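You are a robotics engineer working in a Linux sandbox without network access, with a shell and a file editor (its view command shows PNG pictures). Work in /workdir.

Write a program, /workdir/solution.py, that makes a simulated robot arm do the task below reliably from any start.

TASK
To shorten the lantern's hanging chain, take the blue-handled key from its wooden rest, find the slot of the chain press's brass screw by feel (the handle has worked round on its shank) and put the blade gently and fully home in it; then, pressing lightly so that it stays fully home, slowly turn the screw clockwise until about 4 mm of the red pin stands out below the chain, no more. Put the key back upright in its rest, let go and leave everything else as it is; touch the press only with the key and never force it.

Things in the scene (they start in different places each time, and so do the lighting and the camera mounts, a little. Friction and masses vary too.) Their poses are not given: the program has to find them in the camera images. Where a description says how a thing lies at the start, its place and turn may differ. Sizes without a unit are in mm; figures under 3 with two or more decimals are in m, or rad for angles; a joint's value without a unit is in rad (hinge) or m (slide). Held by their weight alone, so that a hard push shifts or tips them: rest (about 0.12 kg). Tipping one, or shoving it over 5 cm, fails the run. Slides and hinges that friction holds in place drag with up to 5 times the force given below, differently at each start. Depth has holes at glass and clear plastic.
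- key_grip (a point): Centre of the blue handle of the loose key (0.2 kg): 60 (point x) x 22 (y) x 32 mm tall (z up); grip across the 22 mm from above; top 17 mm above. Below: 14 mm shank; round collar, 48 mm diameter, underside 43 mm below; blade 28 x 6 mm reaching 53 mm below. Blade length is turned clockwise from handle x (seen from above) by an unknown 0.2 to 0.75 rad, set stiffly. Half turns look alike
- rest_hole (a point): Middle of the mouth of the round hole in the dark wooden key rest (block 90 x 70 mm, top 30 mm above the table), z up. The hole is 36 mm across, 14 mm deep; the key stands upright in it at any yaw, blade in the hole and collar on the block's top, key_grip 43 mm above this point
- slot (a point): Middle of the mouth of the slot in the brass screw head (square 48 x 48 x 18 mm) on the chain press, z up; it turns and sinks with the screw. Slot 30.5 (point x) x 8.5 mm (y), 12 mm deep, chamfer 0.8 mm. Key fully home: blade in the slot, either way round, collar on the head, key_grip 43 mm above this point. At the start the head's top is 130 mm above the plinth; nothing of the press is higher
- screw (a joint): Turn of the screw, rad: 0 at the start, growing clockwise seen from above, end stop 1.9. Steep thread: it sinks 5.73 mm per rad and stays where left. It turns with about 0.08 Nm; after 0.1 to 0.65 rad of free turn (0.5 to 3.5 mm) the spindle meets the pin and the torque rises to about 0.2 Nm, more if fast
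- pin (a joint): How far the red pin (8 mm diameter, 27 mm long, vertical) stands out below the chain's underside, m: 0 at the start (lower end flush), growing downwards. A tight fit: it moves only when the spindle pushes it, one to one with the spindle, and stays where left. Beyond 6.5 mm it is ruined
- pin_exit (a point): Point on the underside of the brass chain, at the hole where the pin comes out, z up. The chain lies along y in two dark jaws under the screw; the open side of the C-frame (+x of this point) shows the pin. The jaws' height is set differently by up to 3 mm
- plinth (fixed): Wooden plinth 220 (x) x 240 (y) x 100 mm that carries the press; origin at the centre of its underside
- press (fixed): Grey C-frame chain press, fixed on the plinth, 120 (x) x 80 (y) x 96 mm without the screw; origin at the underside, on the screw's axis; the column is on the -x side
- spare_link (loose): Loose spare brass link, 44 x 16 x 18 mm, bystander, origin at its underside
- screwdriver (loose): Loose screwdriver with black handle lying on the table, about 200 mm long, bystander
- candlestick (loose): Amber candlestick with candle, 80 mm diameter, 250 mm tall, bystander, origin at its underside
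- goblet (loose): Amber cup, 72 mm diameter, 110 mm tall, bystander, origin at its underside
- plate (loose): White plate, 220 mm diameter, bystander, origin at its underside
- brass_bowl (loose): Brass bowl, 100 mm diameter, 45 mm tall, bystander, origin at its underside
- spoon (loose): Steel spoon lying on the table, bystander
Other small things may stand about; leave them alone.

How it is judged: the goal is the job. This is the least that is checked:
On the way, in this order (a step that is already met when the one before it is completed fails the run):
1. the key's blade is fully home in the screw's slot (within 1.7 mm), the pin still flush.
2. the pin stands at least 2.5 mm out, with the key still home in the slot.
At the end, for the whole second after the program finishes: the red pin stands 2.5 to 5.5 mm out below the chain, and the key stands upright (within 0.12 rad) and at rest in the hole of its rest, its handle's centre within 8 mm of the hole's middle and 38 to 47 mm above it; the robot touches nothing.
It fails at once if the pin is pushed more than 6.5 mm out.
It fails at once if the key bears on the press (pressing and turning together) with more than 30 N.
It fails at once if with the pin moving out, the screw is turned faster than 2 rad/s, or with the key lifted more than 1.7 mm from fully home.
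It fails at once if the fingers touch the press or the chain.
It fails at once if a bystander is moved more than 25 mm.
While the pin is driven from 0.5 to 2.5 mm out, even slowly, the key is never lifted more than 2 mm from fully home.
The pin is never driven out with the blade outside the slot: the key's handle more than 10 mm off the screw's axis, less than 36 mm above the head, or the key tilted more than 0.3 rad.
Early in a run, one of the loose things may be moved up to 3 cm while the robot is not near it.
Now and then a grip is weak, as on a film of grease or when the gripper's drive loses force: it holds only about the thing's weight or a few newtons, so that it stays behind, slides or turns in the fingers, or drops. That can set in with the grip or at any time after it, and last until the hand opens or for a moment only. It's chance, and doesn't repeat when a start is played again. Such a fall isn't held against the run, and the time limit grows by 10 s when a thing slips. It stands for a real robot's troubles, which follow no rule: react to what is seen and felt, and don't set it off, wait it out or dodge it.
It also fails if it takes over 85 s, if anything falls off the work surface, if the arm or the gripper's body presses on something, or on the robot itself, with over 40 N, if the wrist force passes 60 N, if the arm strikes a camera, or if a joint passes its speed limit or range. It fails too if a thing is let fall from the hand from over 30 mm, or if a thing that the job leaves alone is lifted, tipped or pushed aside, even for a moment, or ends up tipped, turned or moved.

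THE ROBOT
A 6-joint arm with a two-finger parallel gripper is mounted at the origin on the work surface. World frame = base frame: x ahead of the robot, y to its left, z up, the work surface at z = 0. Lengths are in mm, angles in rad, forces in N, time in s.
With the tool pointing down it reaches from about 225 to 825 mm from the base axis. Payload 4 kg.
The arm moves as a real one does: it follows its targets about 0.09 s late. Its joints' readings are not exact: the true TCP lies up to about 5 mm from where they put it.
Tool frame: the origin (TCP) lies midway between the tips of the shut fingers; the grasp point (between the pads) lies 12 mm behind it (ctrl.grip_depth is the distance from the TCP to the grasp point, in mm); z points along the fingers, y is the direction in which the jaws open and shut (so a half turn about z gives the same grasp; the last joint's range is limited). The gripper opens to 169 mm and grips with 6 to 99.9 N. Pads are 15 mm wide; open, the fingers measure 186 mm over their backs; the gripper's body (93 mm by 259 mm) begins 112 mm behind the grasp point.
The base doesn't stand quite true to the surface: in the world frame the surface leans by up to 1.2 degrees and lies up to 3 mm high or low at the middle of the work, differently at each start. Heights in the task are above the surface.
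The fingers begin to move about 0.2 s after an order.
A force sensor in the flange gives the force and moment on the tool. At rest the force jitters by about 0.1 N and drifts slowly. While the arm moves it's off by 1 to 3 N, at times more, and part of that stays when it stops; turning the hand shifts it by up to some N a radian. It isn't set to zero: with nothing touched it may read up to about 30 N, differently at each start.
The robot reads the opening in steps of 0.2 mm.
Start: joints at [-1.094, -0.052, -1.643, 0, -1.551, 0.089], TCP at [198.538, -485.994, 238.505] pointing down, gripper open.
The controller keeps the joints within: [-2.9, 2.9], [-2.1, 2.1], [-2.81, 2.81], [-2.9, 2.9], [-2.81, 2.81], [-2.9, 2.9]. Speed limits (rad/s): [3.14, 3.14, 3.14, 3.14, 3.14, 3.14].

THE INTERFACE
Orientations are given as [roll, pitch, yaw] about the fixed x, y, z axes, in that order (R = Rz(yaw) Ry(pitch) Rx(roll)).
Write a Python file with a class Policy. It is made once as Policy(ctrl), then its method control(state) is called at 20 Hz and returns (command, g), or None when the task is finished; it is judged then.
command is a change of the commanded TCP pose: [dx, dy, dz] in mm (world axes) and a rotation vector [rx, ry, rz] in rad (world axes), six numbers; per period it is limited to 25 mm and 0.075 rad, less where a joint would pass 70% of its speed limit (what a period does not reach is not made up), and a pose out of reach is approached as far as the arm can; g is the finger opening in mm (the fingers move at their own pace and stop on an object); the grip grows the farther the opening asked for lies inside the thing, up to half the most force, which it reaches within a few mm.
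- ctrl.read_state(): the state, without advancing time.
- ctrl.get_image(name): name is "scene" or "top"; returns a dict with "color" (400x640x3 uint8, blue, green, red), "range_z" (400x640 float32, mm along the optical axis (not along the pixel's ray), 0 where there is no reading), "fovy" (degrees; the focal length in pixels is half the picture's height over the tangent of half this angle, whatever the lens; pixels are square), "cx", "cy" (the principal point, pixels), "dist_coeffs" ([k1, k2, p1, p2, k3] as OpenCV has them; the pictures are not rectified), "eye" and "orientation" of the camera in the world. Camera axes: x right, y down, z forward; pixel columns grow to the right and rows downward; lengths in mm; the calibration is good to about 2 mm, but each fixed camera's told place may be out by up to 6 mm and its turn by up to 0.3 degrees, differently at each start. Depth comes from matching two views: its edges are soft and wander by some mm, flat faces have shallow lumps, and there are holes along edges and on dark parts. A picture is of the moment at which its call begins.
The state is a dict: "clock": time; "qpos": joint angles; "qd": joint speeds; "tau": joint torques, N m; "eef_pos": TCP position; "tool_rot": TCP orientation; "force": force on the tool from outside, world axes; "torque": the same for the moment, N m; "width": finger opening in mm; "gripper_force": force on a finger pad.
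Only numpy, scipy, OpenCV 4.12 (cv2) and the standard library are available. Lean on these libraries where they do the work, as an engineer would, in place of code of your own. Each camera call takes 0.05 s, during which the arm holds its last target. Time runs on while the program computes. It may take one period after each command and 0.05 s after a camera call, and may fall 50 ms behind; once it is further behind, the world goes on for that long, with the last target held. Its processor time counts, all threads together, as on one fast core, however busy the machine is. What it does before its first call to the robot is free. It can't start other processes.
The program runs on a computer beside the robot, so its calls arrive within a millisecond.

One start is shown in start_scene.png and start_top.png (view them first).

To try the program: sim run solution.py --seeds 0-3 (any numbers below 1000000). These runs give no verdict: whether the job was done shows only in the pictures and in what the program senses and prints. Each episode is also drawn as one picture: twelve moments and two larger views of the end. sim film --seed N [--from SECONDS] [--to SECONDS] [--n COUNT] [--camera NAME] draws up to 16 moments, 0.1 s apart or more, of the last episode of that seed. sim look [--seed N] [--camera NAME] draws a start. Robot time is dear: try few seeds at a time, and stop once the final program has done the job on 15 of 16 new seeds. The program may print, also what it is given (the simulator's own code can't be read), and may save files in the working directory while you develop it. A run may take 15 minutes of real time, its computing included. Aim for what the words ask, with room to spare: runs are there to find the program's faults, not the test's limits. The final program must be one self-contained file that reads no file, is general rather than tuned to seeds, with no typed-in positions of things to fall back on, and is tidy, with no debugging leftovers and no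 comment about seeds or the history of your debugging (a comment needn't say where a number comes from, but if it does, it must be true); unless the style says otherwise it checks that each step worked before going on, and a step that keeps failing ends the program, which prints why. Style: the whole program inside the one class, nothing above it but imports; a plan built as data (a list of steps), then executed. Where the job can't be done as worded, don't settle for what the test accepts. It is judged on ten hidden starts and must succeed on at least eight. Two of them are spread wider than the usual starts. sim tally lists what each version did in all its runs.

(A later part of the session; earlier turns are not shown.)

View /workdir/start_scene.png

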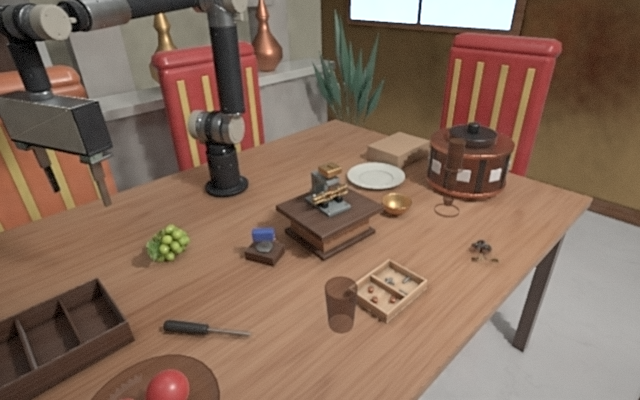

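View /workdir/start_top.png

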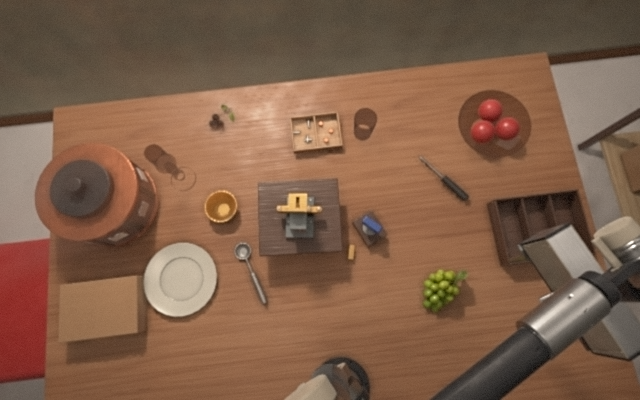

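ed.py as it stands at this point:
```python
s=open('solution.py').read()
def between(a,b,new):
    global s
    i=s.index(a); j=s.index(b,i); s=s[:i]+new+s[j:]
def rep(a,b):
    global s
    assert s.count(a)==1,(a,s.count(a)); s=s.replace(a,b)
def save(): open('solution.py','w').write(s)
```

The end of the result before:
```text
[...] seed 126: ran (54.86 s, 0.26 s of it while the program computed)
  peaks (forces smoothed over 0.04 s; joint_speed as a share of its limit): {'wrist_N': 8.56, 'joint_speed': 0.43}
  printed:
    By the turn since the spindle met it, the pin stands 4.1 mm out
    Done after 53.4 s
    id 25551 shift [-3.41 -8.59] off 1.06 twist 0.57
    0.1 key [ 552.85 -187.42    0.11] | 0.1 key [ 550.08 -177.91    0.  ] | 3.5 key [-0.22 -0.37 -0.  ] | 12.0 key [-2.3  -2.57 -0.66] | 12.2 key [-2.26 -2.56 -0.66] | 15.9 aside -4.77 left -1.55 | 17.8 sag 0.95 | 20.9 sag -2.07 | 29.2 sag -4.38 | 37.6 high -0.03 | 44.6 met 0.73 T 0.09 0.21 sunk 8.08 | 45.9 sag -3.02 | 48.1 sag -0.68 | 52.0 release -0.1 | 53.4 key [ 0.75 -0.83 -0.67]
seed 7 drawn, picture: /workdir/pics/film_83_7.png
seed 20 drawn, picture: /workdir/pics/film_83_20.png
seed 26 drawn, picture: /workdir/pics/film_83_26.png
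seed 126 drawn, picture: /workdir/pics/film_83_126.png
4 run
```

```bash
cd /workdir; cat solution.py | head -400; awk 'length>120' solution.py
```

```bash
cd /workdir; tail -n +401 solution.py
```

```text
from collections import Counter
from itertools import product
from types import SimpleNamespace

import cv2
import numpy as np
from scipy.ndimage import uniform_filter1d
from scipy.optimize import least_squares
from scipy.spatial.transform import Rotation


class Policy:
    """Takes the key from its rest, drives the chain press's pin out with it and puts it back.

    The cameras place things to within some mm. The slot is then found by feel: the key's round
    collar touches the sides of the square screw head, and the blade is turned on the head until
    it drops in. The pin's travel is counted from the rise in torque where the spindle meets it.

    Positions are in mm in the table frame (the world frame, levelled to the work surface).
    """

    class Trouble(Exception):
        """A step found that it has not worked."""

    FETCH = ["hover", "make_room", "grip_key", "lift_key"]
    WORK = ["feel_head", "enter_slot", "seat_key", "drive_pin"]
    RETURN = ["put_back", "check_key"]
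    PLAN = ["survey", *FETCH, *WORK, "withdraw", *RETURN]
    # What is left to do after a mishap, by where the key is: with the pin still to drive, and with it driven.
    RESUME = {
        "unseen": (PLAN, []),
        "rest": ([*FETCH, *WORK, "withdraw", *RETURN], [*FETCH, *RETURN]),
        "hand": (["put_back", *FETCH, *WORK, "withdraw", *RETURN], RETURN),
        "slot": (["regrip_in_slot", "seat_key", "drive_pin", "withdraw", *RETURN],
                 ["regrip_in_slot", "withdraw", *RETURN]),
    }
    TRIES = 3

    # The things (mm, rad).
    HANDLE = np.array([60.0, 22.0, 32.0])
    COLLAR_DROP, COLLAR_RADIUS, BLADE_DEPTH = 43.0, 24.0, 10.0
    BLADE_TWIST, BLADE_PLAY = (0.2, 0.75), 0.09
    REST_SIZE, REST_TOP = np.array([90.0, 70.0]), 30.0
    HEAD_HALF, HEAD_TOP, SLOT_HALF = 24.0, 230.0, np.array([15.25, 4.25])
    KEY_IN_REST = REST_TOP + COLLAR_DROP
    LEAD, PIN_TRAVEL, MOST_FREE_TRAVEL = 5.73, 4.0, 3.5

    # The robot (s, mm, N).
    DT = 0.05
    REACH = 825.0
    WORK_CENTRE = np.array([500.0, 0.0, 0.0])
    OPEN, SHUT = 60.0, 10.0
    HAND_LENGTH = 270.0
    BODY_SIZE, BODY_SETBACK, ROOM = np.array([93.0, 259.0]), 112.0, 20.0
    TRAVEL_HEIGHT, LOOK_HEIGHT = 310.0, 75.0
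    BRISK, CAREFUL = 1200.0, 600.0
    PRESS_LEAST, PRESS_MOST, PRESS_TEST = 3.5, 6.5, 8.0
    UP = np.array([0.0, 0.0, 1.0])

    def __init__(self, ctrl):
        self.ctrl = ctrl
        self.state = ctrl.read_state()
        self.cams = {}
        self.lean, self.origin = Rotation.identity(), self.WORK_CENTRE
        self.sent = (np.array(self.state["eef_pos"]), Rotation.from_euler("xyz", self.state["tool_rot"]))
        self.trim = np.zeros(3)         # added to the goal so that the arm arrives at it
        self.offset = 0.0               # of the key's axis from the tool's, along the handle
        self.goal, self.yaw = self.position(), self.state["tool_rot"][2]
        self.opening = self.state["width"]
        self.held_width = None          # the fingers' opening while they hold the key
        self.acceleration = self.BRISK
        self.zeros = [(self.yaw, self.wrench())]    # readings at rest, with nothing touched
        self.drift = np.zeros((2, 6))   # of those readings with the cosine and sine of the hand's yaw
        self.robot_shift = np.zeros(2)  # from where the cameras put a thing to where it is felt
        self.key_is, self.driven = "unseen", False
        self.entry_yaw, self.turned = None, 0.0
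        self.torques = []               # (turn of the key, torque) while the screw is driven
        self.script = self.execute()

    def control(self, state):
        self.state = state
        return next(self.script, None)

    def execute(self):
        queue, failures = list(self.PLAN), Counter()
        while queue:
            self.step = queue.pop(0)
            try:
                yield from getattr(self, self.step)()
                if self.step == "seek_key":
                    queue = list(self.RESUME[self.key_is][self.driven])
            except self.Trouble as why:
                failures[self.step] += 1
                print(f"{self.state['clock']:.1f} s: {self.step} failed: {why}")
                if failures[self.step] >= self.TRIES:
                    print(f"Stopping, as {self.step} keeps failing: {why}")
                    return
                queue = ["seek_key"]
        print(f"Done after {self.state['clock']:.1f} s")

    # ------------------------------------------------------------------ steps

    def survey(self):
        """Levels the frame to the table and finds the key and the screw head."""
        yield from self.wait(self.DT)
        top, scene = self.picture("top", 3), self.picture("scene", 3)
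        self.level([top, scene])
        self.goal = self.position()
        keys = [self.find_handle(pic, self.KEY_IN_REST) for pic in (top, scene)]
        if keys[0] is None or keys[1] is None or np.linalg.norm(keys[0][:2] - keys[1][:2]) > 25:
            raise self.Trouble("the cameras do not both show the key in its rest")
        middle = (keys[0][:2] + keys[1][:2]) / 2
        for pic, key in zip((top, scene), keys):
            pic.cam.eye += self.lean.apply(np.r_[middle - key[:2], 0])
        self.key_seen, self.hole_seen = np.r_[middle, keys[0][2]], middle
        self.head_seen, slot_yaw = self.find_head(top)
        self.slot_yaw = self.facing(slot_yaw, self.head_seen)
        p = self.points(top).reshape(-1, 3)
        tall = p[:, 2] > self.KEY_IN_REST + self.BODY_SETBACK - 10
        self.press_seen = p[tall & (np.linalg.norm(p[:, :2] - self.head_seen, axis=1) < 110), :2]
        self.key_is = "rest"
        yield from self.tare(0.3)

    def hover(self):
        """Brings the open hand over the key and looks again, in case it has been moved."""
        self.set_offset(0.0)
        self.opening = self.OPEN
        for _ in range(3):
            spot = self.key_seen[:2] + self.robot_shift
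            yaw = self.facing(self.key_seen[2], spot)
            if np.linalg.norm(spot - self.goal[:2]) > 60:
                yield from self.move([*spot, self.goal[2]], yaw)
            yield from self.move([*spot, self.KEY_IN_REST + self.LOOK_HEIGHT], yaw)
            key = self.find_handle(self.picture("scene", 2), self.KEY_IN_REST)
            if key is None:
                raise self.Trouble("the key is not standing in its rest")
            if np.linalg.norm(key[:2] - self.key_seen[:2]) < 2.5 and abs(np.sin(key[2] - yaw)) < 0.25:
                return
            self.key_seen = key
        raise self.Trouble("the key does not stay in one place")

    def make_room(self):
        """If the gripper's long body would come down on the press, first turns the key by its ends."""
        if self.clearance(self.yaw) > self.ROOM:
            return
        endwise = self.facing(self.yaw + np.pi / 2, self.goal)
        turn = max(np.linspace(-1.0, 1.0, 21),
                   key=lambda a: min(self.clearance(endwise + a), self.clearance(endwise + a + np.pi / 2)))
        if min(self.clearance(endwise + a) for a in np.linspace(0, turn, 6)) < self.ROOM / 2:
            raise self.Trouble("the key stands too near the press for the gripper")
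        wide = self.HANDLE[0] + self.OPEN - self.HANDLE[1]
        self.opening = wide
        yield from self.move(self.goal, endwise)
        yield from self.lower(self.KEY_IN_REST)
        for self.opening in np.r_[np.arange(18.0, -6.0, -2.0), [-6.0] * 6] + self.HANDLE[0]:
            yield from self.tick()
        yield from self.move(self.goal, endwise + turn)
        self.opening = wide
        yield from self.wait(0.55)
        yield from self.move(self.goal + self.LOOK_HEIGHT * self.UP)
        self.key_seen[2] += turn
        yield from self.hover()
        if self.clearance(self.yaw) < self.ROOM / 2:
            raise self.Trouble("the key has not turned")

    def grip_key(self):
        yield from self.settle(1.0)
        yield from self.lower(self.KEY_IN_REST)
        stood = yield from self.close_on_key()
        self.taken_at, self.taken_yaw = self.position(), self.yaw
        self.stood_shift = stood[:2] - self.key_seen[:2]
        if np.linalg.norm(self.key_seen[:2] - self.hole_seen) > 9:  # the rest itself has moved
            self.hole_seen = self.key_seen[:2]
        yield from self.test_grip()

    def lift_key(self):
        self.key_is = "hand"
        yield from self.move(self.goal + 30 * self.UP, speed=60)
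        self.check_in_hand()

    def feel_head(self):
        """Finds the screw's axis, and the key's place in the hand, with three touches of the collar.

        Two touches on one side of the head, with the hand turned differently, tell the key's
        offset along its handle from the place of that side; a third finds the next side.
        """
        along, across = self.heading(self.slot_yaw), self.heading(self.slot_yaw + np.pi / 2)
        centre = np.r_[self.head_seen + self.robot_shift, 0]
        if across @ (self.goal - centre) < 0:
            across = -across
        gap = self.HEAD_HALF + self.COLLAR_RADIUS
        margin = 9 if self.robot_shift.any() else 16
        level = (self.taken_at[2] + self.HEAD_TOP - self.REST_TOP - 10) * self.UP
        yaws = self.slot_yaw + np.array([-0.75, 0.7])
        start = centre + (gap + margin) * across + level
        yield from self.travel(start, yaws[0])
        yield from self.lower(start[2])
        self.check_in_hand()
        first = yield from self.touch(-across, 2 * margin)
        yield from self.move(first + 6 * across)
        yield from self.move(first + 15 * across, yaws[1])
        second = yield from self.touch(-across, 34)
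        offset = (first - second) @ across / ((self.heading(yaws[1]) - self.heading(yaws[0])) @ across)
        side = (second + offset * self.heading(yaws[1])) @ across - gap
        self.set_offset(offset)
        centre += (side - centre @ across) * across
        yield from self.move(centre + (gap + 7) * across + level)
        yield from self.move(centre + (gap + 7) * across + (gap + margin) * along + level)
        yield from self.move(centre + (gap + margin) * along + level)
        third = yield from self.touch(-along, 2 * margin)
        centre += ((third - centre) @ along - gap) * along
        yield from self.move(third + 5 * along)
        if abs(offset) > 14 or np.linalg.norm(centre[:2] - self.head_seen) > 20:
            raise self.Trouble("the touches do not agree with the pictures")
        self.axis = centre[:2]
        self.robot_shift = self.axis - self.head_seen

    def enter_slot(self):
        """Rests the blade on the head and turns it anticlockwise until it sinks into the slot."""
        expected = self.taken_at[2] + self.HEAD_TOP - self.REST_TOP + self.BLADE_DEPTH
        yield from self.move([*self.goal[:2], expected + 12])
        sag = self.check_in_hand()
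        yield from self.move([*self.axis, expected + 12], self.slot_yaw + self.BLADE_TWIST[0] - 0.2)
        yield from self.move([*self.axis, expected + 4 + max(sag - 3, 0)])
        yield from self.settle(0.3)
        yield from self.tare(0.4)
        if not (yield from self.press(2.0, self.goal[2] - expected + 4, speed=4)):
            raise self.Trouble("the blade did not come to rest on the head")
        top = self.position()[2]
        self.home, self.entry_yaw = top - self.BLADE_DEPTH, self.yaw
        last, deadline = self.slot_yaw + self.BLADE_TWIST[1] + 0.15, self.state["clock"] + 9
        while (sunk := top - self.position()[2]) < 2.0:
            if self.yaw > last or self.state["clock"] > deadline:
                raise self.Trouble("the blade did not find the slot")
            load = self.load()
            if load[5] > -0.15:
                self.yaw += (0.06 if sunk > 0.4 or load[2] < 0.7 else 0.2) * self.DT
            self.entry_yaw = self.yaw
            self.comply(self.PRESS_LEAST)
            yield from self.tick()
        # A blade in the slot sinks freely; fingers that slide down the handle meet resistance.
        while self.load()[2] > 2.0:
            if top - self.position()[2] > 6 or self.position()[2] - self.goal[2] > 3:
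                raise self.Trouble("the key does not sink freely")
            self.goal[2] -= 4 * self.DT
            self.comply()
            yield from self.tick()
        self.key_is = "slot"

    def seat_key(self):
        """Pushes the key home and checks that the collar lies on the head."""
        yield from self.press(4.0, self.position()[2] - self.seat_height() + 2, speed=6, comply=True)
        if abs(error := self.position()[2] - self.seat_height()) > 0.4:
            raise self.Trouble(f"the hand stops {error:+.1f} mm from where the key is home")

    def drive_pin(self):
        """Turns the screw, following it down, until the pin has travelled far enough."""
        rate, start, met = 0.22, self.position()[2], None
        while met is None or (self.turned - met) * self.LEAD < self.PIN_TRAVEL:
            self.yaw -= rate * self.DT
            self.goal[2] -= self.LEAD * rate * self.DT
            self.comply(self.PRESS_LEAST)
            yield from self.tick()
            turn, height, load = self.entry_yaw - self.felt_yaw(), self.position()[2], self.load()
            if height < self.seat_height() - 1.8:
                raise self.Trouble("the fingers slide down the handle")
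            if height > self.seat_height() + 1.5 or load[5] > 1.2:
                raise self.Trouble("the key does not go down with the screw")
            if turn > self.turned and height < start - 0.2:
                # The torque about the screw's axis, with the share that pressing on the thread does.
                sideways = load[3:] @ self.heading(self.yaw) / self.HAND_LENGTH
                self.torques.append((turn, load[5] - self.offset * sideways + self.LEAD * load[2] / 1000))
            self.turned = max(self.turned, turn)
            met = self.pin_met()
        self.driven = True
        yield from self.wait(0.2)
        print(f"By the turn since the spindle met it, the pin stands "
              f"{(self.entry_yaw - self.felt_yaw() - met) * self.LEAD:.1f} mm out")
        yield from self.move(self.goal, self.yaw + 0.06)

    def withdraw(self):
        yield from self.test_grip()
        yield from self.move(self.goal + 30 * self.UP, speed=50)
        self.check_in_hand()
        self.key_is = "hand"

    def put_back(self):
        """Stands the key in the rest and lets go; if the blade lands beside the hole, feels about."""
        if np.linalg.norm(self.goal[:2] - self.hole_seen) > 60:
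            self.follow_rest()
        along, across = self.heading(self.taken_yaw)[:2], self.heading(self.taken_yaw + np.pi / 2)[:2]
        hole, seated = self.hole_seen + self.rest_shift(), self.taken_at[2]
        yield from self.travel([*hole, seated + 10], self.taken_yaw)
        for a, b in ((0, 0), (5, 0), (-5, 0), (10, 0), (-10, 0), (0, 7), (0, -7)):
            sag = self.sag()
            spot = hole + a * along + b * across
            yield from self.move([*spot, self.goal[2]])
            yield from self.lower(min(self.goal[2], seated + self.BLADE_DEPTH + 4 + max(sag - 2, 0)))
            yield from self.settle(0.6)
            yield from self.tare()
            yield from self.press(2.5, self.goal[2] - seated + 15, speed=8)
            high = self.position()[2] - seated
            if high < 4 or high - self.sag() < 5:
                break
            yield from self.move(self.goal + 5 * self.UP)
        else:
            raise self.Trouble("the blade does not find the hole in the rest")
        self.key_is = "rest"
        yield from self.let_go()

    def check_key(self):
        """Looks whether the key stands upright in the middle of the rest."""
        yield from self.wait(0.2)
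        key = self.find_handle(self.picture("scene", 3), self.KEY_IN_REST)
        if key is None or np.linalg.norm(key[:2] - self.hole_seen) > 7:
            raise self.Trouble("the key is not standing in the middle of its rest")

    def seek_key(self):
        """After a mishap: finds out where the key is."""
        if self.key_is == "unseen":
            return
        if self.held_width is not None and self.key_is != "rest":
            self.acceleration = self.CAREFUL
            if self.key_is == "slot":
                raised = self.position()[2] - self.seat_height()
                if raised > self.BLADE_DEPTH and raised - self.sag() > self.BLADE_DEPTH:
                    self.key_is = "hand"
            return
        yield from self.let_go()
        pic = self.picture("scene", 2)
        key = self.find_handle(pic, self.KEY_IN_REST)
        if key is not None and np.linalg.norm(key[:2] - self.hole_seen) < 45:
            self.key_is, self.key_seen = "rest", key
            return
        key = None if self.entry_yaw is None else self.find_handle(pic, self.seat_height())
        if key is None or np.linalg.norm(key[:2] - self.head_seen) > 15:
            raise self.Trouble("the key has fallen: it stands neither in its rest nor in the slot")
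        self.key_is = "slot"

    def regrip_in_slot(self):
        """Lets the key settle in the slot and takes a fresh grip on it."""
        del self.torques[-4:]
        self.held_width = None
        yaw = self.entry_yaw - max(self.turned - 0.06, 0)
        yield from self.move(self.goal, yaw)
        self.opening = 40.0
        yield from self.wait(0.45)
        yield from self.move([*self.axis, self.goal[2]])
        yield from self.move([*self.axis, self.seat_height()], speed=90)
        yield from self.settle(0.5)
        yield from self.close_on_key()
        self.home += self.position()[2] - self.seat_height()

    # ---------------------------------------------------------------- feeling

    def wrench(self):
        return self.lean.inv().apply([self.state["force"], self.state["torque"]]).ravel()

    def load(self):
        """Force and moment on the key, less the sensor's zero at the hand's present yaw."""
        yaw, zero = self.zeros[-1]
        return self.wrench() - zero - (self.heading(self.felt_yaw()) - self.heading(yaw))[:2] @ self.drift

    def tare(self, seconds=0.25):
        """Takes a new zero, and fits how the zero of the moments goes with the hand's yaw."""
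        readings = []
        for _ in range(round(seconds / self.DT)):
            yield from self.tick()
            readings.append(self.wrench())
        self.zeros.append((self.felt_yaw(), np.mean(readings[2:], 0)))
        yaws, zeros = map(np.array, zip(*self.zeros))
        terms = np.c_[np.cos(yaws), np.sin(yaws), np.ones(len(yaws))]
        self.drift[:, 3:] = np.linalg.lstsq(terms, zeros[:, 3:], rcond=0.01)[0][:2]

    def close_on_key(self):
        """Closes the fingers slowly, shifting the hand towards the one that touches first.

        Returns where the handle stood, as far as that can be felt: across the jaws.
        """
        start, left = self.position(), self.heading(self.yaw + np.pi / 2)
        free, touching, aside = [], [], 0.0
        for self.opening in np.r_[np.arange(42.0, 19.0, -1.5), [self.SHUT] * 7]:
            yield from self.tick()
            spare, moment = self.state["width"] - self.HANDLE[1], self.load()[3:] @ self.heading(self.yaw)
            if not free or (self.state["gripper_force"] < 0.05 and not touching):
                free.append(moment)
            elif len(touching) < 2 and spare > 0.5:
                touching.append(moment)
                aside = np.copysign(abs(aside) or spare / 2 + 0.4, np.mean(touching) - np.mean(free))
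                if len(touching) == 2:
                    self.goal = self.goal + (aside - np.clip(aside, -2, 2)) * left
        if abs(self.state["width"] - self.HANDLE[1]) > 2:
            raise self.Trouble(f"the fingers closed to {self.state['width']:.0f} mm")
        self.held_width, self.acceleration = self.state["width"], self.BRISK
        return start + aside * left

    def let_go(self):
        """Opens the hand and, if it was shut, raises it clear of the key."""
        was_shut = self.opening < self.OPEN
        self.held_width, self.opening, self.acceleration = None, self.OPEN, self.BRISK
        mask = (abs(p[..., 2] - self.HEAD_TOP) < 12) & (blue < 0.85 * red) & (np.hypot(p[..., 0], p[..., 1]) < self.REACH)
```

```text
        yield from self.wait(0.55)
        if was_shut:
            yield from self.move(self.goal + self.LOOK_HEIGHT * self.UP)

    def test_grip(self):
        """Leans on the standing key: in a sound grip the fingers do not slide down it."""
        self.check_squeeze()
        start = self.goal.copy()
        if not (yield from self.press(self.PRESS_TEST, 2.5)):
            raise self.Trouble("the fingers slide down the handle")
        self.goal = start

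    def check_squeeze(self):
        width, force = self.state["width"], self.state["gripper_force"]
        if width > self.held_width + 0.7 or force < 25:
            raise self.Trouble(f"the grip gives way ({force:.0f} N at {width:.1f} mm)")

    def check_in_hand(self):
        self.check_squeeze()
        if (sag := self.sag()) > 8:
            raise self.Trouble(f"the key has slid {sag:.0f} mm down in the fingers")
        return sag

    def touch(self, direction, reach):
        """Moves sideways until the key meets something; returns the place of first contact.

        The long hand makes the moment at the wrist a finer sense of this than the force.
        """
        def moment():
            return self.load()[3:] @ np.cross(self.UP, direction)

        self.check_squeeze()
        yield from self.tare()
        stride = 14 * self.DT
        for _ in range(int(reach / stride)):
            self.goal = self.goal + stride * direction
            yield from self.tick()
            if moment() > 0.25:
                place = self.position() - 0.4 * moment() * direction
                yield from self.wait(0.15)
                if moment() > 0.2:
                    return place
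        raise self.Trouble("the collar did not meet the screw head")

    def press(self, force, reach, speed=5.0, comply=False):
        """Moves down, ever more slowly, until the key bears with the force; False if it never does."""
        floor, bearing = self.position()[2] - reach, 0
        while bearing < 2:
            if self.position()[2] < floor or self.goal[2] < floor - 6:
                return False
            load = self.load()[2]
            bearing = bearing + 1 if load > force else 0
            if not bearing:
                self.goal[2] -= np.clip(speed * (1 - load / force), 1.5, speed) * self.DT
            if comply:
                self.comply()
            yield from self.tick()
        return True

    def comply(self, least=-np.inf):
        """Yields to sideways loads, and keeps the pressing force between `least` and the most allowed."""
        self.check_squeeze()
        load = self.load()
        moment = np.array([-load[4], load[3]])
        self.goal[:2] += 2.5 * (moment - np.clip(moment, -0.5, 0.5)) * self.DT
        self.goal[2] += np.clip(0.8 * (load[2] - np.clip(load[2], least, self.PRESS_MOST)), -4, 4) * self.DT

    def seat_height(self):
        """The height of the handle with the key home in the slot."""
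        return self.home - self.LEAD * max(self.turned - self.BLADE_PLAY, 0.0)

    def pin_met(self):
        """The turn at which the torque rose to that of the moving pin; None while that may lie ahead."""
        if not self.torques:
            return None
        turns, torques = np.array(self.torques).T
        grid = np.arange(turns[0], turns[-1], 0.01)
        pushing = grid > turns[0] + (self.MOST_FREE_TRAVEL + 0.9) / self.LEAD
        if pushing.sum() < 6:
            return None
        smooth = uniform_filter1d(np.interp(grid, turns, torques), 7, mode="nearest")
        low, high = smooth.min(), np.median(smooth[pushing])
        if high - low > 0.06:
            return grid[np.argmax(np.cumsum(low + 2 / 3 * (high - low) - smooth))]
        if pushing.sum() > 30:
            raise self.Trouble("the spindle was not felt to meet the pin")
        return None

    # ----------------------------------------------------------------- moving

    @staticmethod
    def heading(yaw):
        return np.array([np.cos(yaw), np.sin(yaw), 0.0])

    @staticmethod
    def facing(yaw, place):
        """Of a yaw and its half turn, the one that keeps the last joint nearer its middle."""
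        radial = np.arctan2(place[1], place[0])
        return radial + (yaw - radial + np.pi / 2) % np.pi - np.pi / 2

    def to_table(self, points):
        return (points - self.origin) @ self.lean.as_matrix() + self.WORK_CENTRE

    def to_world(self, points):
        return (points - self.WORK_CENTRE) @ self.lean.as_matrix().T + self.origin

    def felt_yaw(self):
        x = (self.lean.inv() * Rotation.from_euler("xyz", self.state["tool_rot"])).apply([1, 0, 0])
        return self.yaw + (np.arctan2(x[1], x[0]) - self.yaw + np.pi) % (2 * np.pi) - np.pi

    def position(self):
        """Where the joints put the middle of the handle in the hand."""
        lever = Rotation.from_euler("xyz", self.state["tool_rot"]).apply([self.offset, 0, -self.ctrl.grip_depth])
        return self.to_table(self.state["eef_pos"] + lever)

    def clearance(self, yaw):
        """The gap between the press and the gripper's body when it holds the key in the rest."""
        local = (self.press_seen - self.key_seen[:2]) @ Rotation.from_euler("z", yaw).as_matrix()[:2, :2]
        return np.linalg.norm(np.maximum(abs(local) - self.BODY_SIZE / 2, 0), axis=1).min()

    def rest_shift(self):
        """From where the cameras showed the key in its rest to where the hand found it."""
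        return self.stood_shift + self.offset * self.heading(self.taken_yaw)[:2]

    def set_offset(self, offset):
        self.goal = self.goal + (offset - self.offset) * self.heading(self.yaw)
        self.offset = offset

    def tick(self):
        """Sends the goal pose for one period."""
        turn = self.lean * Rotation.from_euler("xyz", [np.pi, 0, self.yaw])
        tcp = self.to_world(self.goal + self.trim) - turn.apply([self.offset, 0, -self.ctrl.grip_depth])
        command = np.r_[tcp - self.sent[0], (turn * self.sent[1].inv()).as_rotvec()]
        self.sent = (tcp, turn)
        yield command, self.opening
        if self.held_width is not None and self.state["width"] < self.held_width - 4:
            self.held_width = None
            raise self.Trouble("the key has left the fingers")

    def wait(self, seconds):
        for _ in range(round(seconds / self.DT)):
            yield from self.tick()

    def path(self, goal, yaw=None, speed=380.0):
        """Sets the goal pose to each point of a smooth straight move in turn."""
        start, start_yaw = self.goal.copy(), self.yaw
        shift, turn = np.asarray(goal) - start, 0.0 if yaw is None else yaw - start_yaw
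        length = np.linalg.norm(shift)
        seconds = max(np.pi / 2 * length / speed, np.pi * np.sqrt(length / 2 / self.acceleration),
                      np.pi / 2 * abs(turn) / 1.35, 0.15)
        count = int(np.ceil(seconds / self.DT))
        for share in (1 - np.cos(np.pi * np.arange(1, count + 1) / count)) / 2:
            self.goal, self.yaw = start + share * shift, start_yaw + share * turn
            yield

    def move(self, goal, yaw=None, speed=380.0):
        for _ in self.path(goal, yaw, speed):
            yield from self.tick()

    def travel(self, goal, yaw):
        """Carries the key clear of the press to a point a little above the goal."""
        if np.linalg.norm(goal[:2] - self.goal[:2]) > 45:
            yield from self.move([*self.goal[:2], max(self.goal[2], self.TRAVEL_HEIGHT)])
            yield from self.move([*goal[:2], self.goal[2]], yaw)
        yield from self.move([*goal[:2], min(self.goal[2], goal[2] + 45)], yaw)

    def lower(self, height):
        """Goes straight down, and back up if something is in the way."""
        start = self.goal.copy()
        yield from self.tare()
        for _ in self.path([*start[:2], height], speed=90):
            yield from self.tick()
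            if self.load()[2] > 10:
                yield from self.move(start)
                raise self.Trouble("something is in the way below the hand")
        yield from self.tare()

    def settle(self, tolerance):
        """Trims the command until the joints put the hand over the goal."""
        yield from self.wait(0.2)
        for _ in range(30):
            error = self.goal - self.position()
            if np.linalg.norm(error[:2]) < tolerance and abs(error[2]) < 1:
                return
            self.trim += 0.2 * error
            yield from self.tick()

    # ----------------------------------------------------------------- seeing

    def picture(self, name, frames=1):
        """The mean of a few frames from a camera."""
        shots = [self.ctrl.get_image(name) for _ in range(frames)]
        depth = np.array([shot["range_z"] for shot in shots])
        if name not in self.cams:
            self.cams[name] = self.camera(shots[0])
        return SimpleNamespace(cam=self.cams[name],
                               color=np.mean([shot["color"] for shot in shots], 0, dtype=np.float32),
                               depth=np.where((depth > 0).all(0), depth.mean(0), np.nan))

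    @staticmethod
    def camera(shot):
        rows, cols = shot["range_z"].shape
        focal = rows / 2 / np.tan(np.radians(shot["fovy"]) / 2)
        matrix = np.array([[focal, 0, shot["cx"]], [0, focal, shot["cy"]], [0, 0, 1]])
        dist = np.array(shot["dist_coeffs"], float)
        pixels = np.dstack(np.meshgrid(np.arange(cols), np.arange(rows))).astype(np.float32)
        rays = cv2.undistortPoints(pixels.reshape(-1, 1, 2), matrix, dist).reshape(rows, cols, 2)
        return SimpleNamespace(matrix=matrix, dist=dist, eye=np.array(shot["eye"], float),
                               turn=Rotation.from_euler("xyz", shot["orientation"]).as_matrix(),
                               rays=np.dstack([rays, np.ones((rows, cols), np.float32)]))

    def points(self, pic, where=np.s_[:]):
        return self.to_table((pic.cam.rays[where] * pic.depth[where][..., None]) @ pic.cam.turn.T + pic.cam.eye)

    def project(self, cam, points):
        local = (self.to_world(np.reshape(points, (-1, 3))) - cam.eye) @ cam.turn
        return cv2.projectPoints(local, np.zeros(3), np.zeros(3), cam.matrix, cam.dist)[0].reshape(-1, 2)

    def level(self, pics):
        """Fits the work surface in each picture and corrects the cameras so that they agree on it."""
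        self.lean, self.origin = Rotation.identity(), self.WORK_CENTRE
        normals, middles = [], []
        for pic in pics:
            p = self.points(pic, np.s_[::3, ::3]).reshape(-1, 3)
            p = p[(abs(p[:, 2]) < 30) & (p[:, 0] > 150) & (np.hypot(p[:, 0], p[:, 1]) < self.REACH)]
            terms = np.c_[p[:, :2] - self.WORK_CENTRE[:2], np.ones(len(p))]
            flat = np.ones(len(p), bool)
            for tolerance in (12, 6, 4, 4):
                plane = np.linalg.lstsq(terms[flat], p[flat, 2], rcond=None)[0]
                flat = abs(terms @ plane - p[:, 2]) < tolerance
            normals.append(np.r_[-plane[:2], 1] / np.linalg.norm(np.r_[plane[:2], 1]))
            middles.append(self.WORK_CENTRE + plane[2] * self.UP)
        up = np.mean(normals, 0)
        heights = []
        for pic, normal, middle in zip(pics, normals, middles):
            fix = Rotation.from_rotvec(np.cross(normal, up))
            pic.cam.turn = fix.as_matrix() @ pic.cam.turn
            heights.append(up @ (fix.apply(middle - pic.cam.eye) + pic.cam.eye - self.WORK_CENTRE))
        # The surface lies within 3 mm of zero, which is surer than either camera's own height.
        height = np.clip(np.mean(heights) / 3, -3, 3)
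        for pic, seen in zip(pics, heights):
            pic.cam.eye += (height - seen) * up
        self.lean = Rotation.from_rotvec(np.cross(self.UP, up))
        self.origin = self.WORK_CENTRE + height * self.UP

    @staticmethod
    def blueness(color):
        return (color[..., 0] - color[..., 1]) / (color[..., 0] + color[..., 1] + 20)

    def cover(self, cam, centre, yaw, size, pixels, grow=0.0):
        """How much of each pixel an upright box covers, blurred as the camera's colours are."""
        corners = np.array(list(product((-0.5, 0.5), repeat=3))) * size
        image = self.project(cam, Rotation.from_euler("z", yaw).apply(corners) + centre)
        hull = image[cv2.convexHull(image.astype(np.float32), returnPoints=False)[:, 0]]
        edges = np.roll(hull, -1, 0) - hull
        normals = edges[:, ::-1] * [1, -1] / np.linalg.norm(edges, axis=1)[:, None]
        outside = (pixels @ normals.T - (hull * normals).sum(1)).max(1)
        return np.clip(0.5 - (outside - grow) / 2.5, 0, 1)

    @staticmethod
    def patch(pic, middle, half):
        """The pixels (column, row) of a square of the picture, and their colours."""
        pixels = np.round(middle).astype(int) + np.array(list(product(range(-half, half + 1), repeat=2)))
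        pixels = pixels[((pixels >= 0) & (pixels < pic.depth.shape[::-1])).all(1)]
        return pixels, pic.color[pixels[:, 1], pixels[:, 0]]

    def find_handle(self, pic, height):
        """x, y and yaw of the key standing upright at a height, from its blue outline; or None."""
        mask = (self.blueness(pic.color) > 0.035) & (pic.color[..., 0] > pic.color[..., 2])
        _, labels, stats, middles = cv2.connectedComponentsWithStats(mask.astype(np.uint8))
        fits = []
        for label in 1 + np.flatnonzero((stats[1:, 4] > 30) & (stats[1:, 4] < 900)):
            p = self.points(pic, labels == label)
            p = p[abs(p[:, 2] - height) < 30]
            if len(p) < 15 or np.hypot(*np.median(p[:, :2], 0)) > self.REACH:
                continue
            pixels, color = self.patch(pic, middles[label], stats[label, 2:4].max() // 2 + 4)
            seen = np.clip(self.blueness(color) / 0.07, 0, 1)

            def misfit(q):
                return self.cover(pic.cam, [q[0], q[1], height], q[2], self.HANDLE - 2, pixels, q[3]) - seen

            for yaw in (-1.0, 0.0, 1.0):
                fit = least_squares(misfit, [*np.median(p[:, :2], 0), yaw, 0], x_scale=[1, 1, 0.05, 0.4], max_nfev=20)
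                fits.append((2 * fit.cost / seen.sum() + 0.03 * fit.x[3] ** 2, fit.x[:3]))
        cost, key = min(fits, key=lambda fit: fit[0], default=(np.inf, None))
        return key if cost < 0.3 else None

    def sag(self):
        """How far below the pads' middle the camera shows the handle's."""
        pic = self.picture("scene")
        along, across = self.heading(self.yaw), self.heading(self.yaw + np.pi / 2)
        grip = self.position() - np.r_[self.rest_shift(), 0]
        pixels, color = self.patch(pic, self.project(pic.cam, grip - 10 * self.UP)[0], 22)
        seen = np.clip(self.blueness(color) / 0.07, 0, 1)
        if seen.sum() < 15:
            raise self.Trouble("the key is not to be seen in the hand")
        near = np.sign(across @ (pic.cam.eye - grip))
        finger = grip - self.offset * along + 16 * near * across + 38 * self.UP
        visible = self.cover(pic.cam, finger, self.yaw, [16, 10, 100], pixels) < 0.3

        def misfit(q):
            centre = grip + q[0] * along + q[1] * across - q[2] * self.UP
            shown = self.cover(pic.cam, centre, self.yaw, self.HANDLE - 2, pixels)
            return np.r_[(shown - seen) * visible, q[:2] / 2]

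        fits = [least_squares(misfit, [1, 0, start], max_nfev=12) for start in (0, 18)]
        return min(fits, key=lambda fit: fit.cost).x[2]

    def follow_rest(self):
        """Looks for the empty rest in the depth pictures, in case it has been moved."""
        cell, half = 2.0, 55
        votes = np.zeros((2 * half + 1, 2 * half + 1), np.float32)
        for name in self.cams:
            pic = self.picture(name)
            pixels, _ = self.patch(pic, self.project(pic.cam, [*self.hole_seen, self.REST_TOP])[0], 50)
            p = self.points(pic, (pixels[:, 1], pixels[:, 0]))
            p = p[(abs(p[:, :2] - self.hole_seen).max(1) < half * cell) & (p[:, 2] < self.REST_TOP + 8)]
            x, y = np.round((p[:, :2] - self.hole_seen) / cell).astype(int).T + half
            np.add.at(votes, (x, y), np.clip((p[:, 2] - self.REST_TOP / 2) / 10, -1, 1))
        grid = cell * np.array(list(product(range(-34, 35), repeat=2)))
        best = (0.0, None)
        for yaw in np.arange(0, np.pi, 0.1):
            outside = (abs(grid @ Rotation.from_euler("z", yaw).as_matrix()[:2, :2]) - self.REST_SIZE / 2).max(1)
            shape = np.clip(-outside / 4, -1, 1) * (outside < 10) * (np.linalg.norm(grid, axis=1) > 22)
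            scores = cv2.matchTemplate(votes, shape.reshape(69, 69).astype(np.float32), cv2.TM_CCORR)
            if scores.max() > best[0]:
                best = (scores.max(), cell * (np.array(np.unravel_index(scores.argmax(), scores.shape)) - half + 34))
        score, shift = best
        if score > 400 and np.linalg.norm(shift) > 8:
            self.hole_seen = self.hole_seen + shift

    def find_head(self, pic):
        """Middle and yaw of the slot, from a square with a dark bar fitted to the view from above."""
        p = self.points(pic)
        blue, _, red = cv2.split(pic.color)
        mask = (abs(p[..., 2] - self.HEAD_TOP) < 12) & (blue < 0.85 * red) & (np.hypot(p[..., 0], p[..., 1]) < self.REACH)
        mask = cv2.morphologyEx(mask.astype(np.uint8), cv2.MORPH_CLOSE, np.ones((3, 3)))
        _, labels, stats, _ = cv2.connectedComponentsWithStats(mask)
        grid = np.array(list(product(np.arange(-36.0, 37.0), repeat=2)))
        fits = []
        for label in 1 + np.flatnonzero((stats[1:, 4] > 80) & (stats[1:, 4] < 700)):
            middle = np.nanmedian(p[labels == label], 0)[:2]
            spots = self.project(pic.cam, np.c_[grid + middle, np.full(len(grid), self.HEAD_TOP)])
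            brass = cv2.remap(pic.color, spots[None].astype(np.float32), None, cv2.INTER_CUBIC)[0] @ [-1, 1, 1]

            def misfit(q):
                local = abs((grid + middle - q[:2]) @ Rotation.from_euler("z", q[2]).as_matrix()[:2, :2])
                shapes = [np.clip(0.5 - (local - half) / 4, 0, 1).prod(1) for half in (self.HEAD_HALF, self.SLOT_HALF)]
                terms = np.column_stack(shapes + [np.ones(len(grid))])
                return terms @ np.linalg.lstsq(terms, brass, rcond=None)[0] - brass

            yaw = min(np.arange(-1.5, 1.6, 0.15), key=lambda a: np.linalg.norm(misfit(np.r_[middle, a])))
            fit = least_squares(misfit, [*middle, yaw], x_scale=[1, 1, 0.05], max_nfev=20)
            fits.append((2 * fit.cost / brass.var() / len(brass), fit.x))
        cost, head = min(fits, key=lambda fit: fit[0], default=(np.inf, None))
        if cost > 0.6:
            raise self.Trouble("the screw head is not to be seen")
        return head[:2], head[2]
```

```bash
cd /workdir; cat > edit6.py <<'E'
from ed import *
rep('''        stride = 14 * self.DT
''','''        start, stride = self.goal.copy(), 14 * self.DT
''')
rep('''        raise self.Trouble("the collar did not meet''','''        yield from self.move(start, speed=50)
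        raise self.Trouble("the collar did not meet''')
rep('''        for self.opening in np.r_[np.arange(18.0, -6.0, -2.0), [-6.0] * 6] + self.HANDLE[0]:
''','''        for spare in np.r_[np.arange(18.0, -6.0, -2.0), [-6.0] * 6]:
            self.opening = self.HANDLE[0] + spare
''')
rep('''        for self.opening in np.r_[np.arange(42.0, 19.0, -1.5), [self.SHUT] * 7]:
''','''        for opening in np.r_[np.arange(42.0, 19.0, -1.5), [self.SHUT] * 7]:
            self.opening = opening
''')
rep('''        mask = (abs(p[..., 2] - self.HEAD_TOP) < 12) & (blue < 0.85 * red) & (np.hypot(p[..., 0], p[..., 1]) < self.REACH)
''','''        in_reach = np.hypot(p[..., 0], p[..., 1]) < self.REACH
        mask = in_reach & (abs(p[..., 2] - self.HEAD_TOP) < 12) & (blue < 0.85 * red)
''')
rep('''    def grip_key(self):
''','''    def grip_key(self):
        """Grips the handle across its width and notes where the key stood."""
''')
rep('''    def lift_key(self):
''','''    def lift_key(self):
        """Draws the key slowly out of the rest and looks whether it has come along."""
''')
rep('''    def withdraw(self):
''','''    def withdraw(self):
        """Draws the key slowly out of the slot and looks whether it has come along."""
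''')
rep('''    def execute(self):
''','''    def execute(self):
        """Runs the plan; after a failed step, finds the key and resumes from there."""
''')
rep("    BRISK, CAREFUL = 1200.0, 600.0\n","    BRISK, CAREFUL = 1200.0, 600.0      # accelerations, with a sound grip and a doubtful one\n")
rep('''        score, shift = best
''','''        score, shift = best
        # Depth edges wander, so a small shift is less sure than the place that was felt.
''')
save()
E
python3 edit6.py; sim run solution.py --seeds 1000-1007
```

```text
seed 1000: ran (46.33 s, 0.18 s of it while the program computed)
  peaks (forces smoothed over 0.04 s; joint_speed as a share of its limit): {'wrist_N': 8.94, 'joint_speed': 0.59}
  printed:
    By the turn since the spindle met it, the pin stands 4.1 mm out
    Done after 44.9 s
seed 1001: ran (46.84 s, 0.14 s of it while the program computed)
  peaks (forces smoothed over 0.04 s; joint_speed as a share of its limit): {'wrist_N': 8.72, 'joint_speed': 0.53}
  printed:
    By the turn since the spindle met it, the pin stands 4.2 mm out
    Done after 45.4 s
seed 1002: ran (43.9 s, 0.15 s of it while the program computed)
  peaks (forces smoothed over 0.04 s; joint_speed as a share of its limit): {'wrist_N': 8.92, 'joint_speed': 0.49}
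  printed:
    By the turn since the spindle met it, the pin stands 4.1 mm out
    Done after 42.5 s
seed 1003: ran (44.6 s, 0.2 s of it while the program computed)
  peaks (forces smoothed over 0.04 s; joint_speed as a share of its limit): {'wrist_N': 8.66, 'joint_speed': 0.44}
  printed:
    By the turn since the spindle met it, the pin stands 4.1 mm out
    Done after 43.1 s
seed 1004: ran (48.23 s, 0.12 s of it while the program computed)
  peaks (forces smoothed over 0.04 s; joint_speed as a share of its limit): {'wrist_N': 9.42, 'joint_speed': 0.5}
  printed:
    By the turn since the spindle met it, the pin stands 4.1 mm out
    Done after 46.8 s
seed 1005: ran (48.76 s, 0.11 s of it while the program computed)
  peaks (forces smoothed over 0.04 s; joint_speed as a share of its limit): {'wrist_N': 8.72, 'joint_speed': 0.6}
  printed:
    By the turn since the spindle met it, the pin stands 4.1 mm out
    Done after 47.3 s
seed 1006: ran (44.43 s, 0.12 s of it while the program computed)
  peaks (forces smoothed over 0.04 s; joint_speed as a share of its limit): {'wrist_N': 9.46, 'joint_speed': 0.65}
  printed:
    By the turn since the spindle met it, the pin stands 4.1 mm out
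    Done after 43.0 s
seed 1007: ran (44.58 s, 0.13 s of it while the program computed)
  peaks (forces smoothed over 0.04 s; joint_speed as a share of its limit): {'wrist_N': 8.65, 'joint_speed': 0.62}
  printed:
    By the turn since the spindle met it, the pin stands 4.2 mm out
    Done after 43.1 s
seed 1000 drawn, picture: /workdir/pics/film_91_1000.png
seed 1001 drawn, picture: /workdir/pics/film_91_1001.png
seed 1002 drawn, picture: /workdir/pics/film_91_1002.png
seed 1003 drawn, picture: /workdir/pics/film_91_1003.png
seed 1004 drawn, picture: /workdir/pics/film_91_1004.png
seed 1005 drawn, picture: /workdir/pics/film_91_1005.png
seed 1006 drawn, picture: /workdir/pics/film_91_1006.png
seed 1007 drawn, picture: /workdir/pics/film_91_1007.png
8 run
```

```bash
cd /workdir; sim run solution.py --seeds 1008-1015 | grep -v drawn; python3 - <<'E'
import cv2,glob,numpy as np
o=[]
for s in range(1000,1016):
    im=cv2.imread(sorted(glob.glob(f'/workdir/pics/film_*_{s}.png'))[-1]); c=im[675+110:675+400,600+130:600+530].copy(); cv2.putText(c,str(s),(4,16),0,.6,(0,255,255),2); o.append(c)
cv2.imwrite('/workdir/a.png',np.vstack([np.hstack(o[i:i+4]) for i in range(0,16,4)]))
E
```

View /workdir/a.png

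```text
seed 1008: ran (50.73 s, 0.12 s of it while the program computed)
  peaks (forces smoothed over 0.04 s; joint_speed as a share of its limit): {'wrist_N': 9.05, 'joint_speed': 0.59}
  printed:
    By the turn since the spindle met it, the pin stands 4.1 mm out
    Done after 49.3 s
seed 1009: ran (44.92 s, 0.17 s of it while the program computed)
  peaks (forces smoothed over 0.04 s; joint_speed as a share of its limit): {'wrist_N': 8.34, 'joint_speed': 0.62}
  printed:
    By the turn since the spindle met it, the pin stands 4.1 mm out
    Done after 43.5 s
seed 1010: ran (47.85 s, 0.1 s of it while the program computed)
  peaks (forces smoothed over 0.04 s; joint_speed as a share of its limit): {'wrist_N': 8.31, 'joint_speed': 0.58}
  printed:
    By the turn since the spindle met it, the pin stands 4.2 mm out
    Done after 46.4 s
seed 1011: ran (48.39 s, 0.14 s of it while the program computed)
  peaks (forces smoothed over 0.04 s; joint_speed as a share of its limit): {'wrist_N': 8.68, 'joint_speed': 0.63}
  printed:
    By the turn since the spindle met it, the pin stands 4.1 mm out
    Done after 46.9 s
seed 1012: ran (45.58 s, 0.12 s of it while the program computed)
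  peaks (forces smoothed over 0.04 s; joint_speed as a share of its limit): {'wrist_N': 8.2, 'joint_speed': 0.57}
  printed:
    By the turn since the spindle met it, the pin stands 4.1 mm out
    Done after 44.1 s
seed 1013: ran (49.52 s, 0.12 s of it while the program computed)
  peaks (forces smoothed over 0.04 s; joint_speed as a share of its limit): {'wrist_N': 9.04, 'joint_speed': 0.53}
  printed:
    By the turn since the spindle met it, the pin stands 4.1 mm out
    Done after 48.1 s
seed 1014: ran (46.68 s, 0.13 s of it while the program computed)
  peaks (forces smoothed over 0.04 s; joint_speed as a share of its limit): {'wrist_N': 8.95, 'joint_speed': 0.43}
  printed:
    By the turn since the spindle met it, the pin stands 4.2 mm out
    Done after 45.2 s
seed 1015: ran (49.59 s, 0.14 s of it while the program computed)
  peaks (forces smoothed over 0.04 s; joint_speed as a share of its limit): {'wrist_N': 8.48, 'joint_speed': 0.57}
  printed:
    By the turn since the spindle met it, the pin stands 4.1 mm out
    Done after 48.1 s
8 run
```

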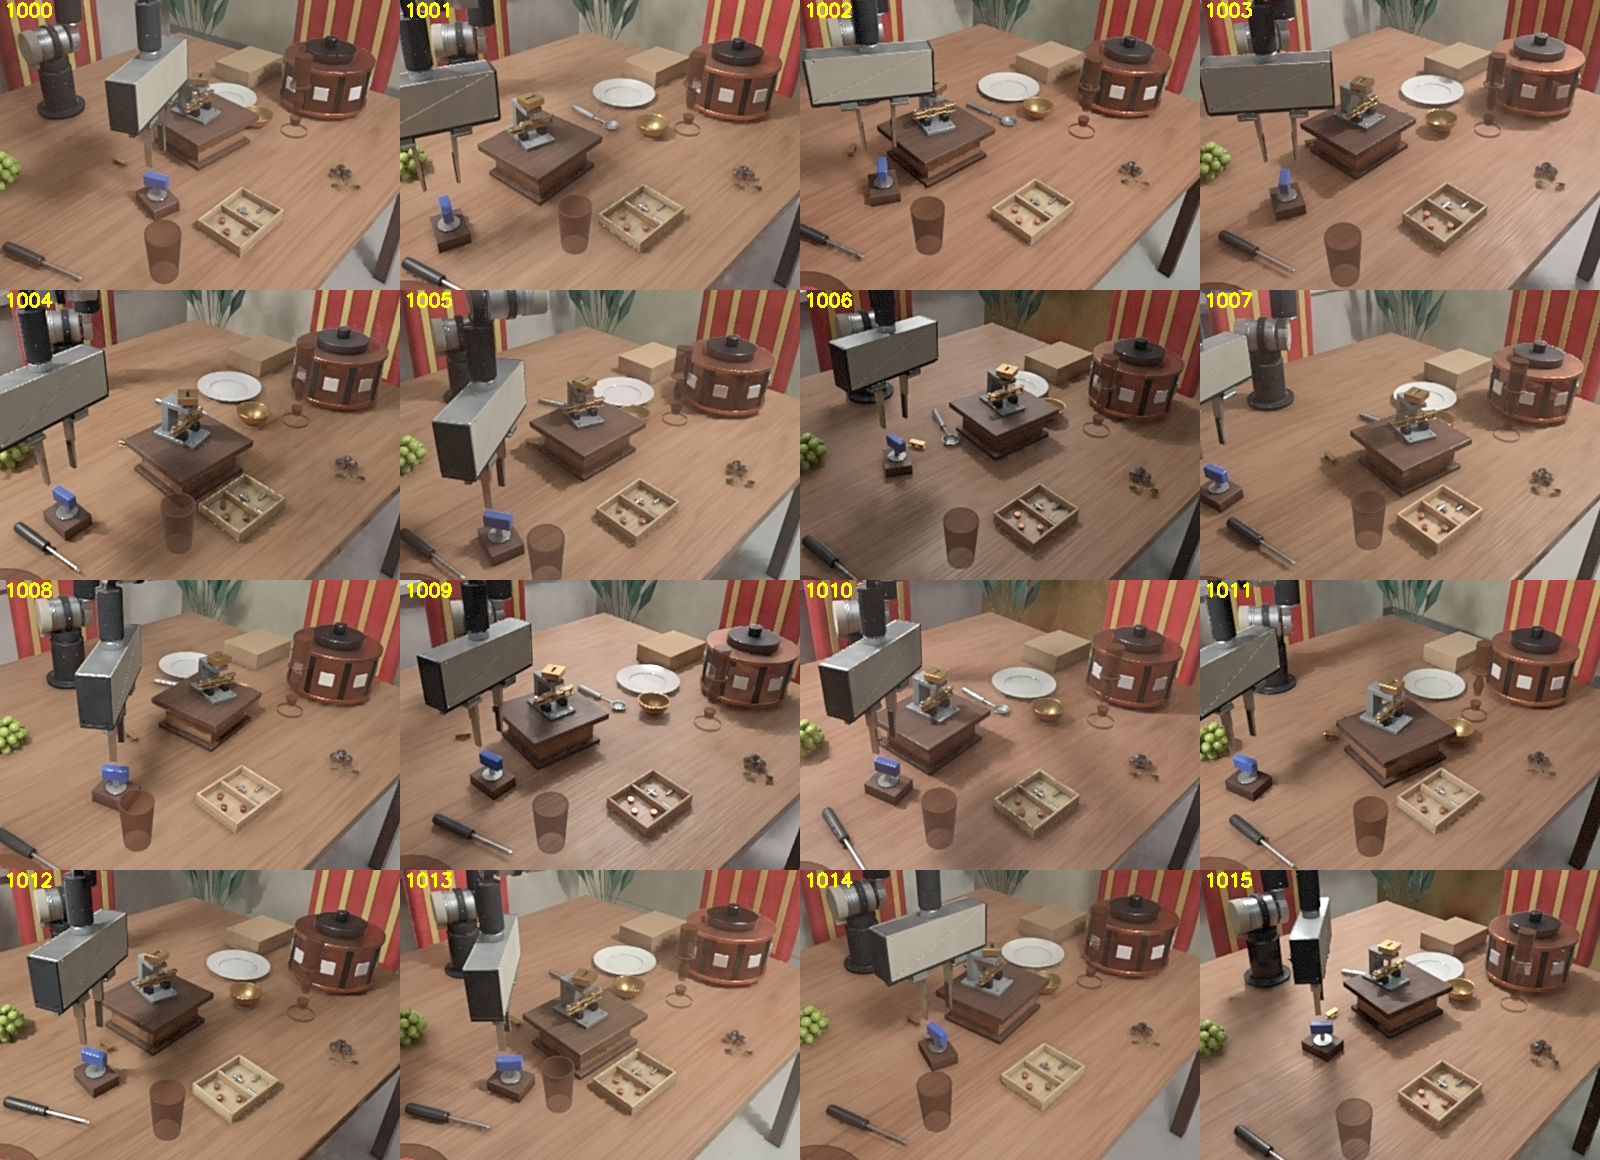

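```bash
cd /workdir; sim tally | tail -32; grep -n -i -E "seed|debug|todo|pickle|open\(|note\(" solution.py; awk 'length>120' solution.py; wc -l solution.py
```

```text
versions 1-6: 65 runs
version 7, dev.py: 4 runs, on seeds 7,12,126,137; peak wrist force 9 N, highest fall 0 mm, largest shift of a thing to be left alone 0 mm
version 8, dev.py: 2 runs, on seeds 1,11; peak wrist force 10 N, highest fall 0 mm, largest shift of a thing to be left alone 0 mm
version 9, dev.py: 1 runs, on seeds 20; peak wrist force 9 N, highest fall 0 mm, largest shift of a thing to be left alone 0 mm
version 10, dev.py: 1 runs, on seeds 21; peak wrist force 9 N, highest fall 0 mm, largest shift of a thing to be left alone 0 mm
version 11, dev.py: 1 runs, on seeds 22; peak wrist force 8 N, highest fall 4 mm, largest shift of a thing to be left alone 0 mm
version 12, dev.py: 1 runs, on seeds 23; peak wrist force 9 N, highest fall 0 mm, largest shift of a thing to be left alone 0 mm
version 13, dev.py: 1 runs, on seeds 24; peak wrist force 8 N, highest fall 0 mm, largest shift of a thing to be left alone 0 mm
version 14, dev.py: 1 runs, on seeds 25; peak wrist force 9 N, highest fall 0 mm, largest shift of a thing to be left alone 0 mm
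version 15, dev.py: 1 runs, on seeds 26; peak wrist force 9 N, highest fall 0 mm, largest shift of a thing to be left alone 0 mm
version 16, dev.py: 1 runs, on seeds 27; peak wrist force 8 N, highest fall 0 mm, largest shift of a thing to be left alone 0 mm
version 17, dev.py: 4 runs, on seeds 7,20,26,126; peak wrist force 10 N, highest fall 0 mm, largest shift of a thing to be left alone 0 mm
version 18, solution.py as it stands: 16 runs, on seeds 1000-1015; peak wrist force 10 N, highest fall 0 mm, largest shift of a thing to be left alone 0 mm
768 solution.py
```

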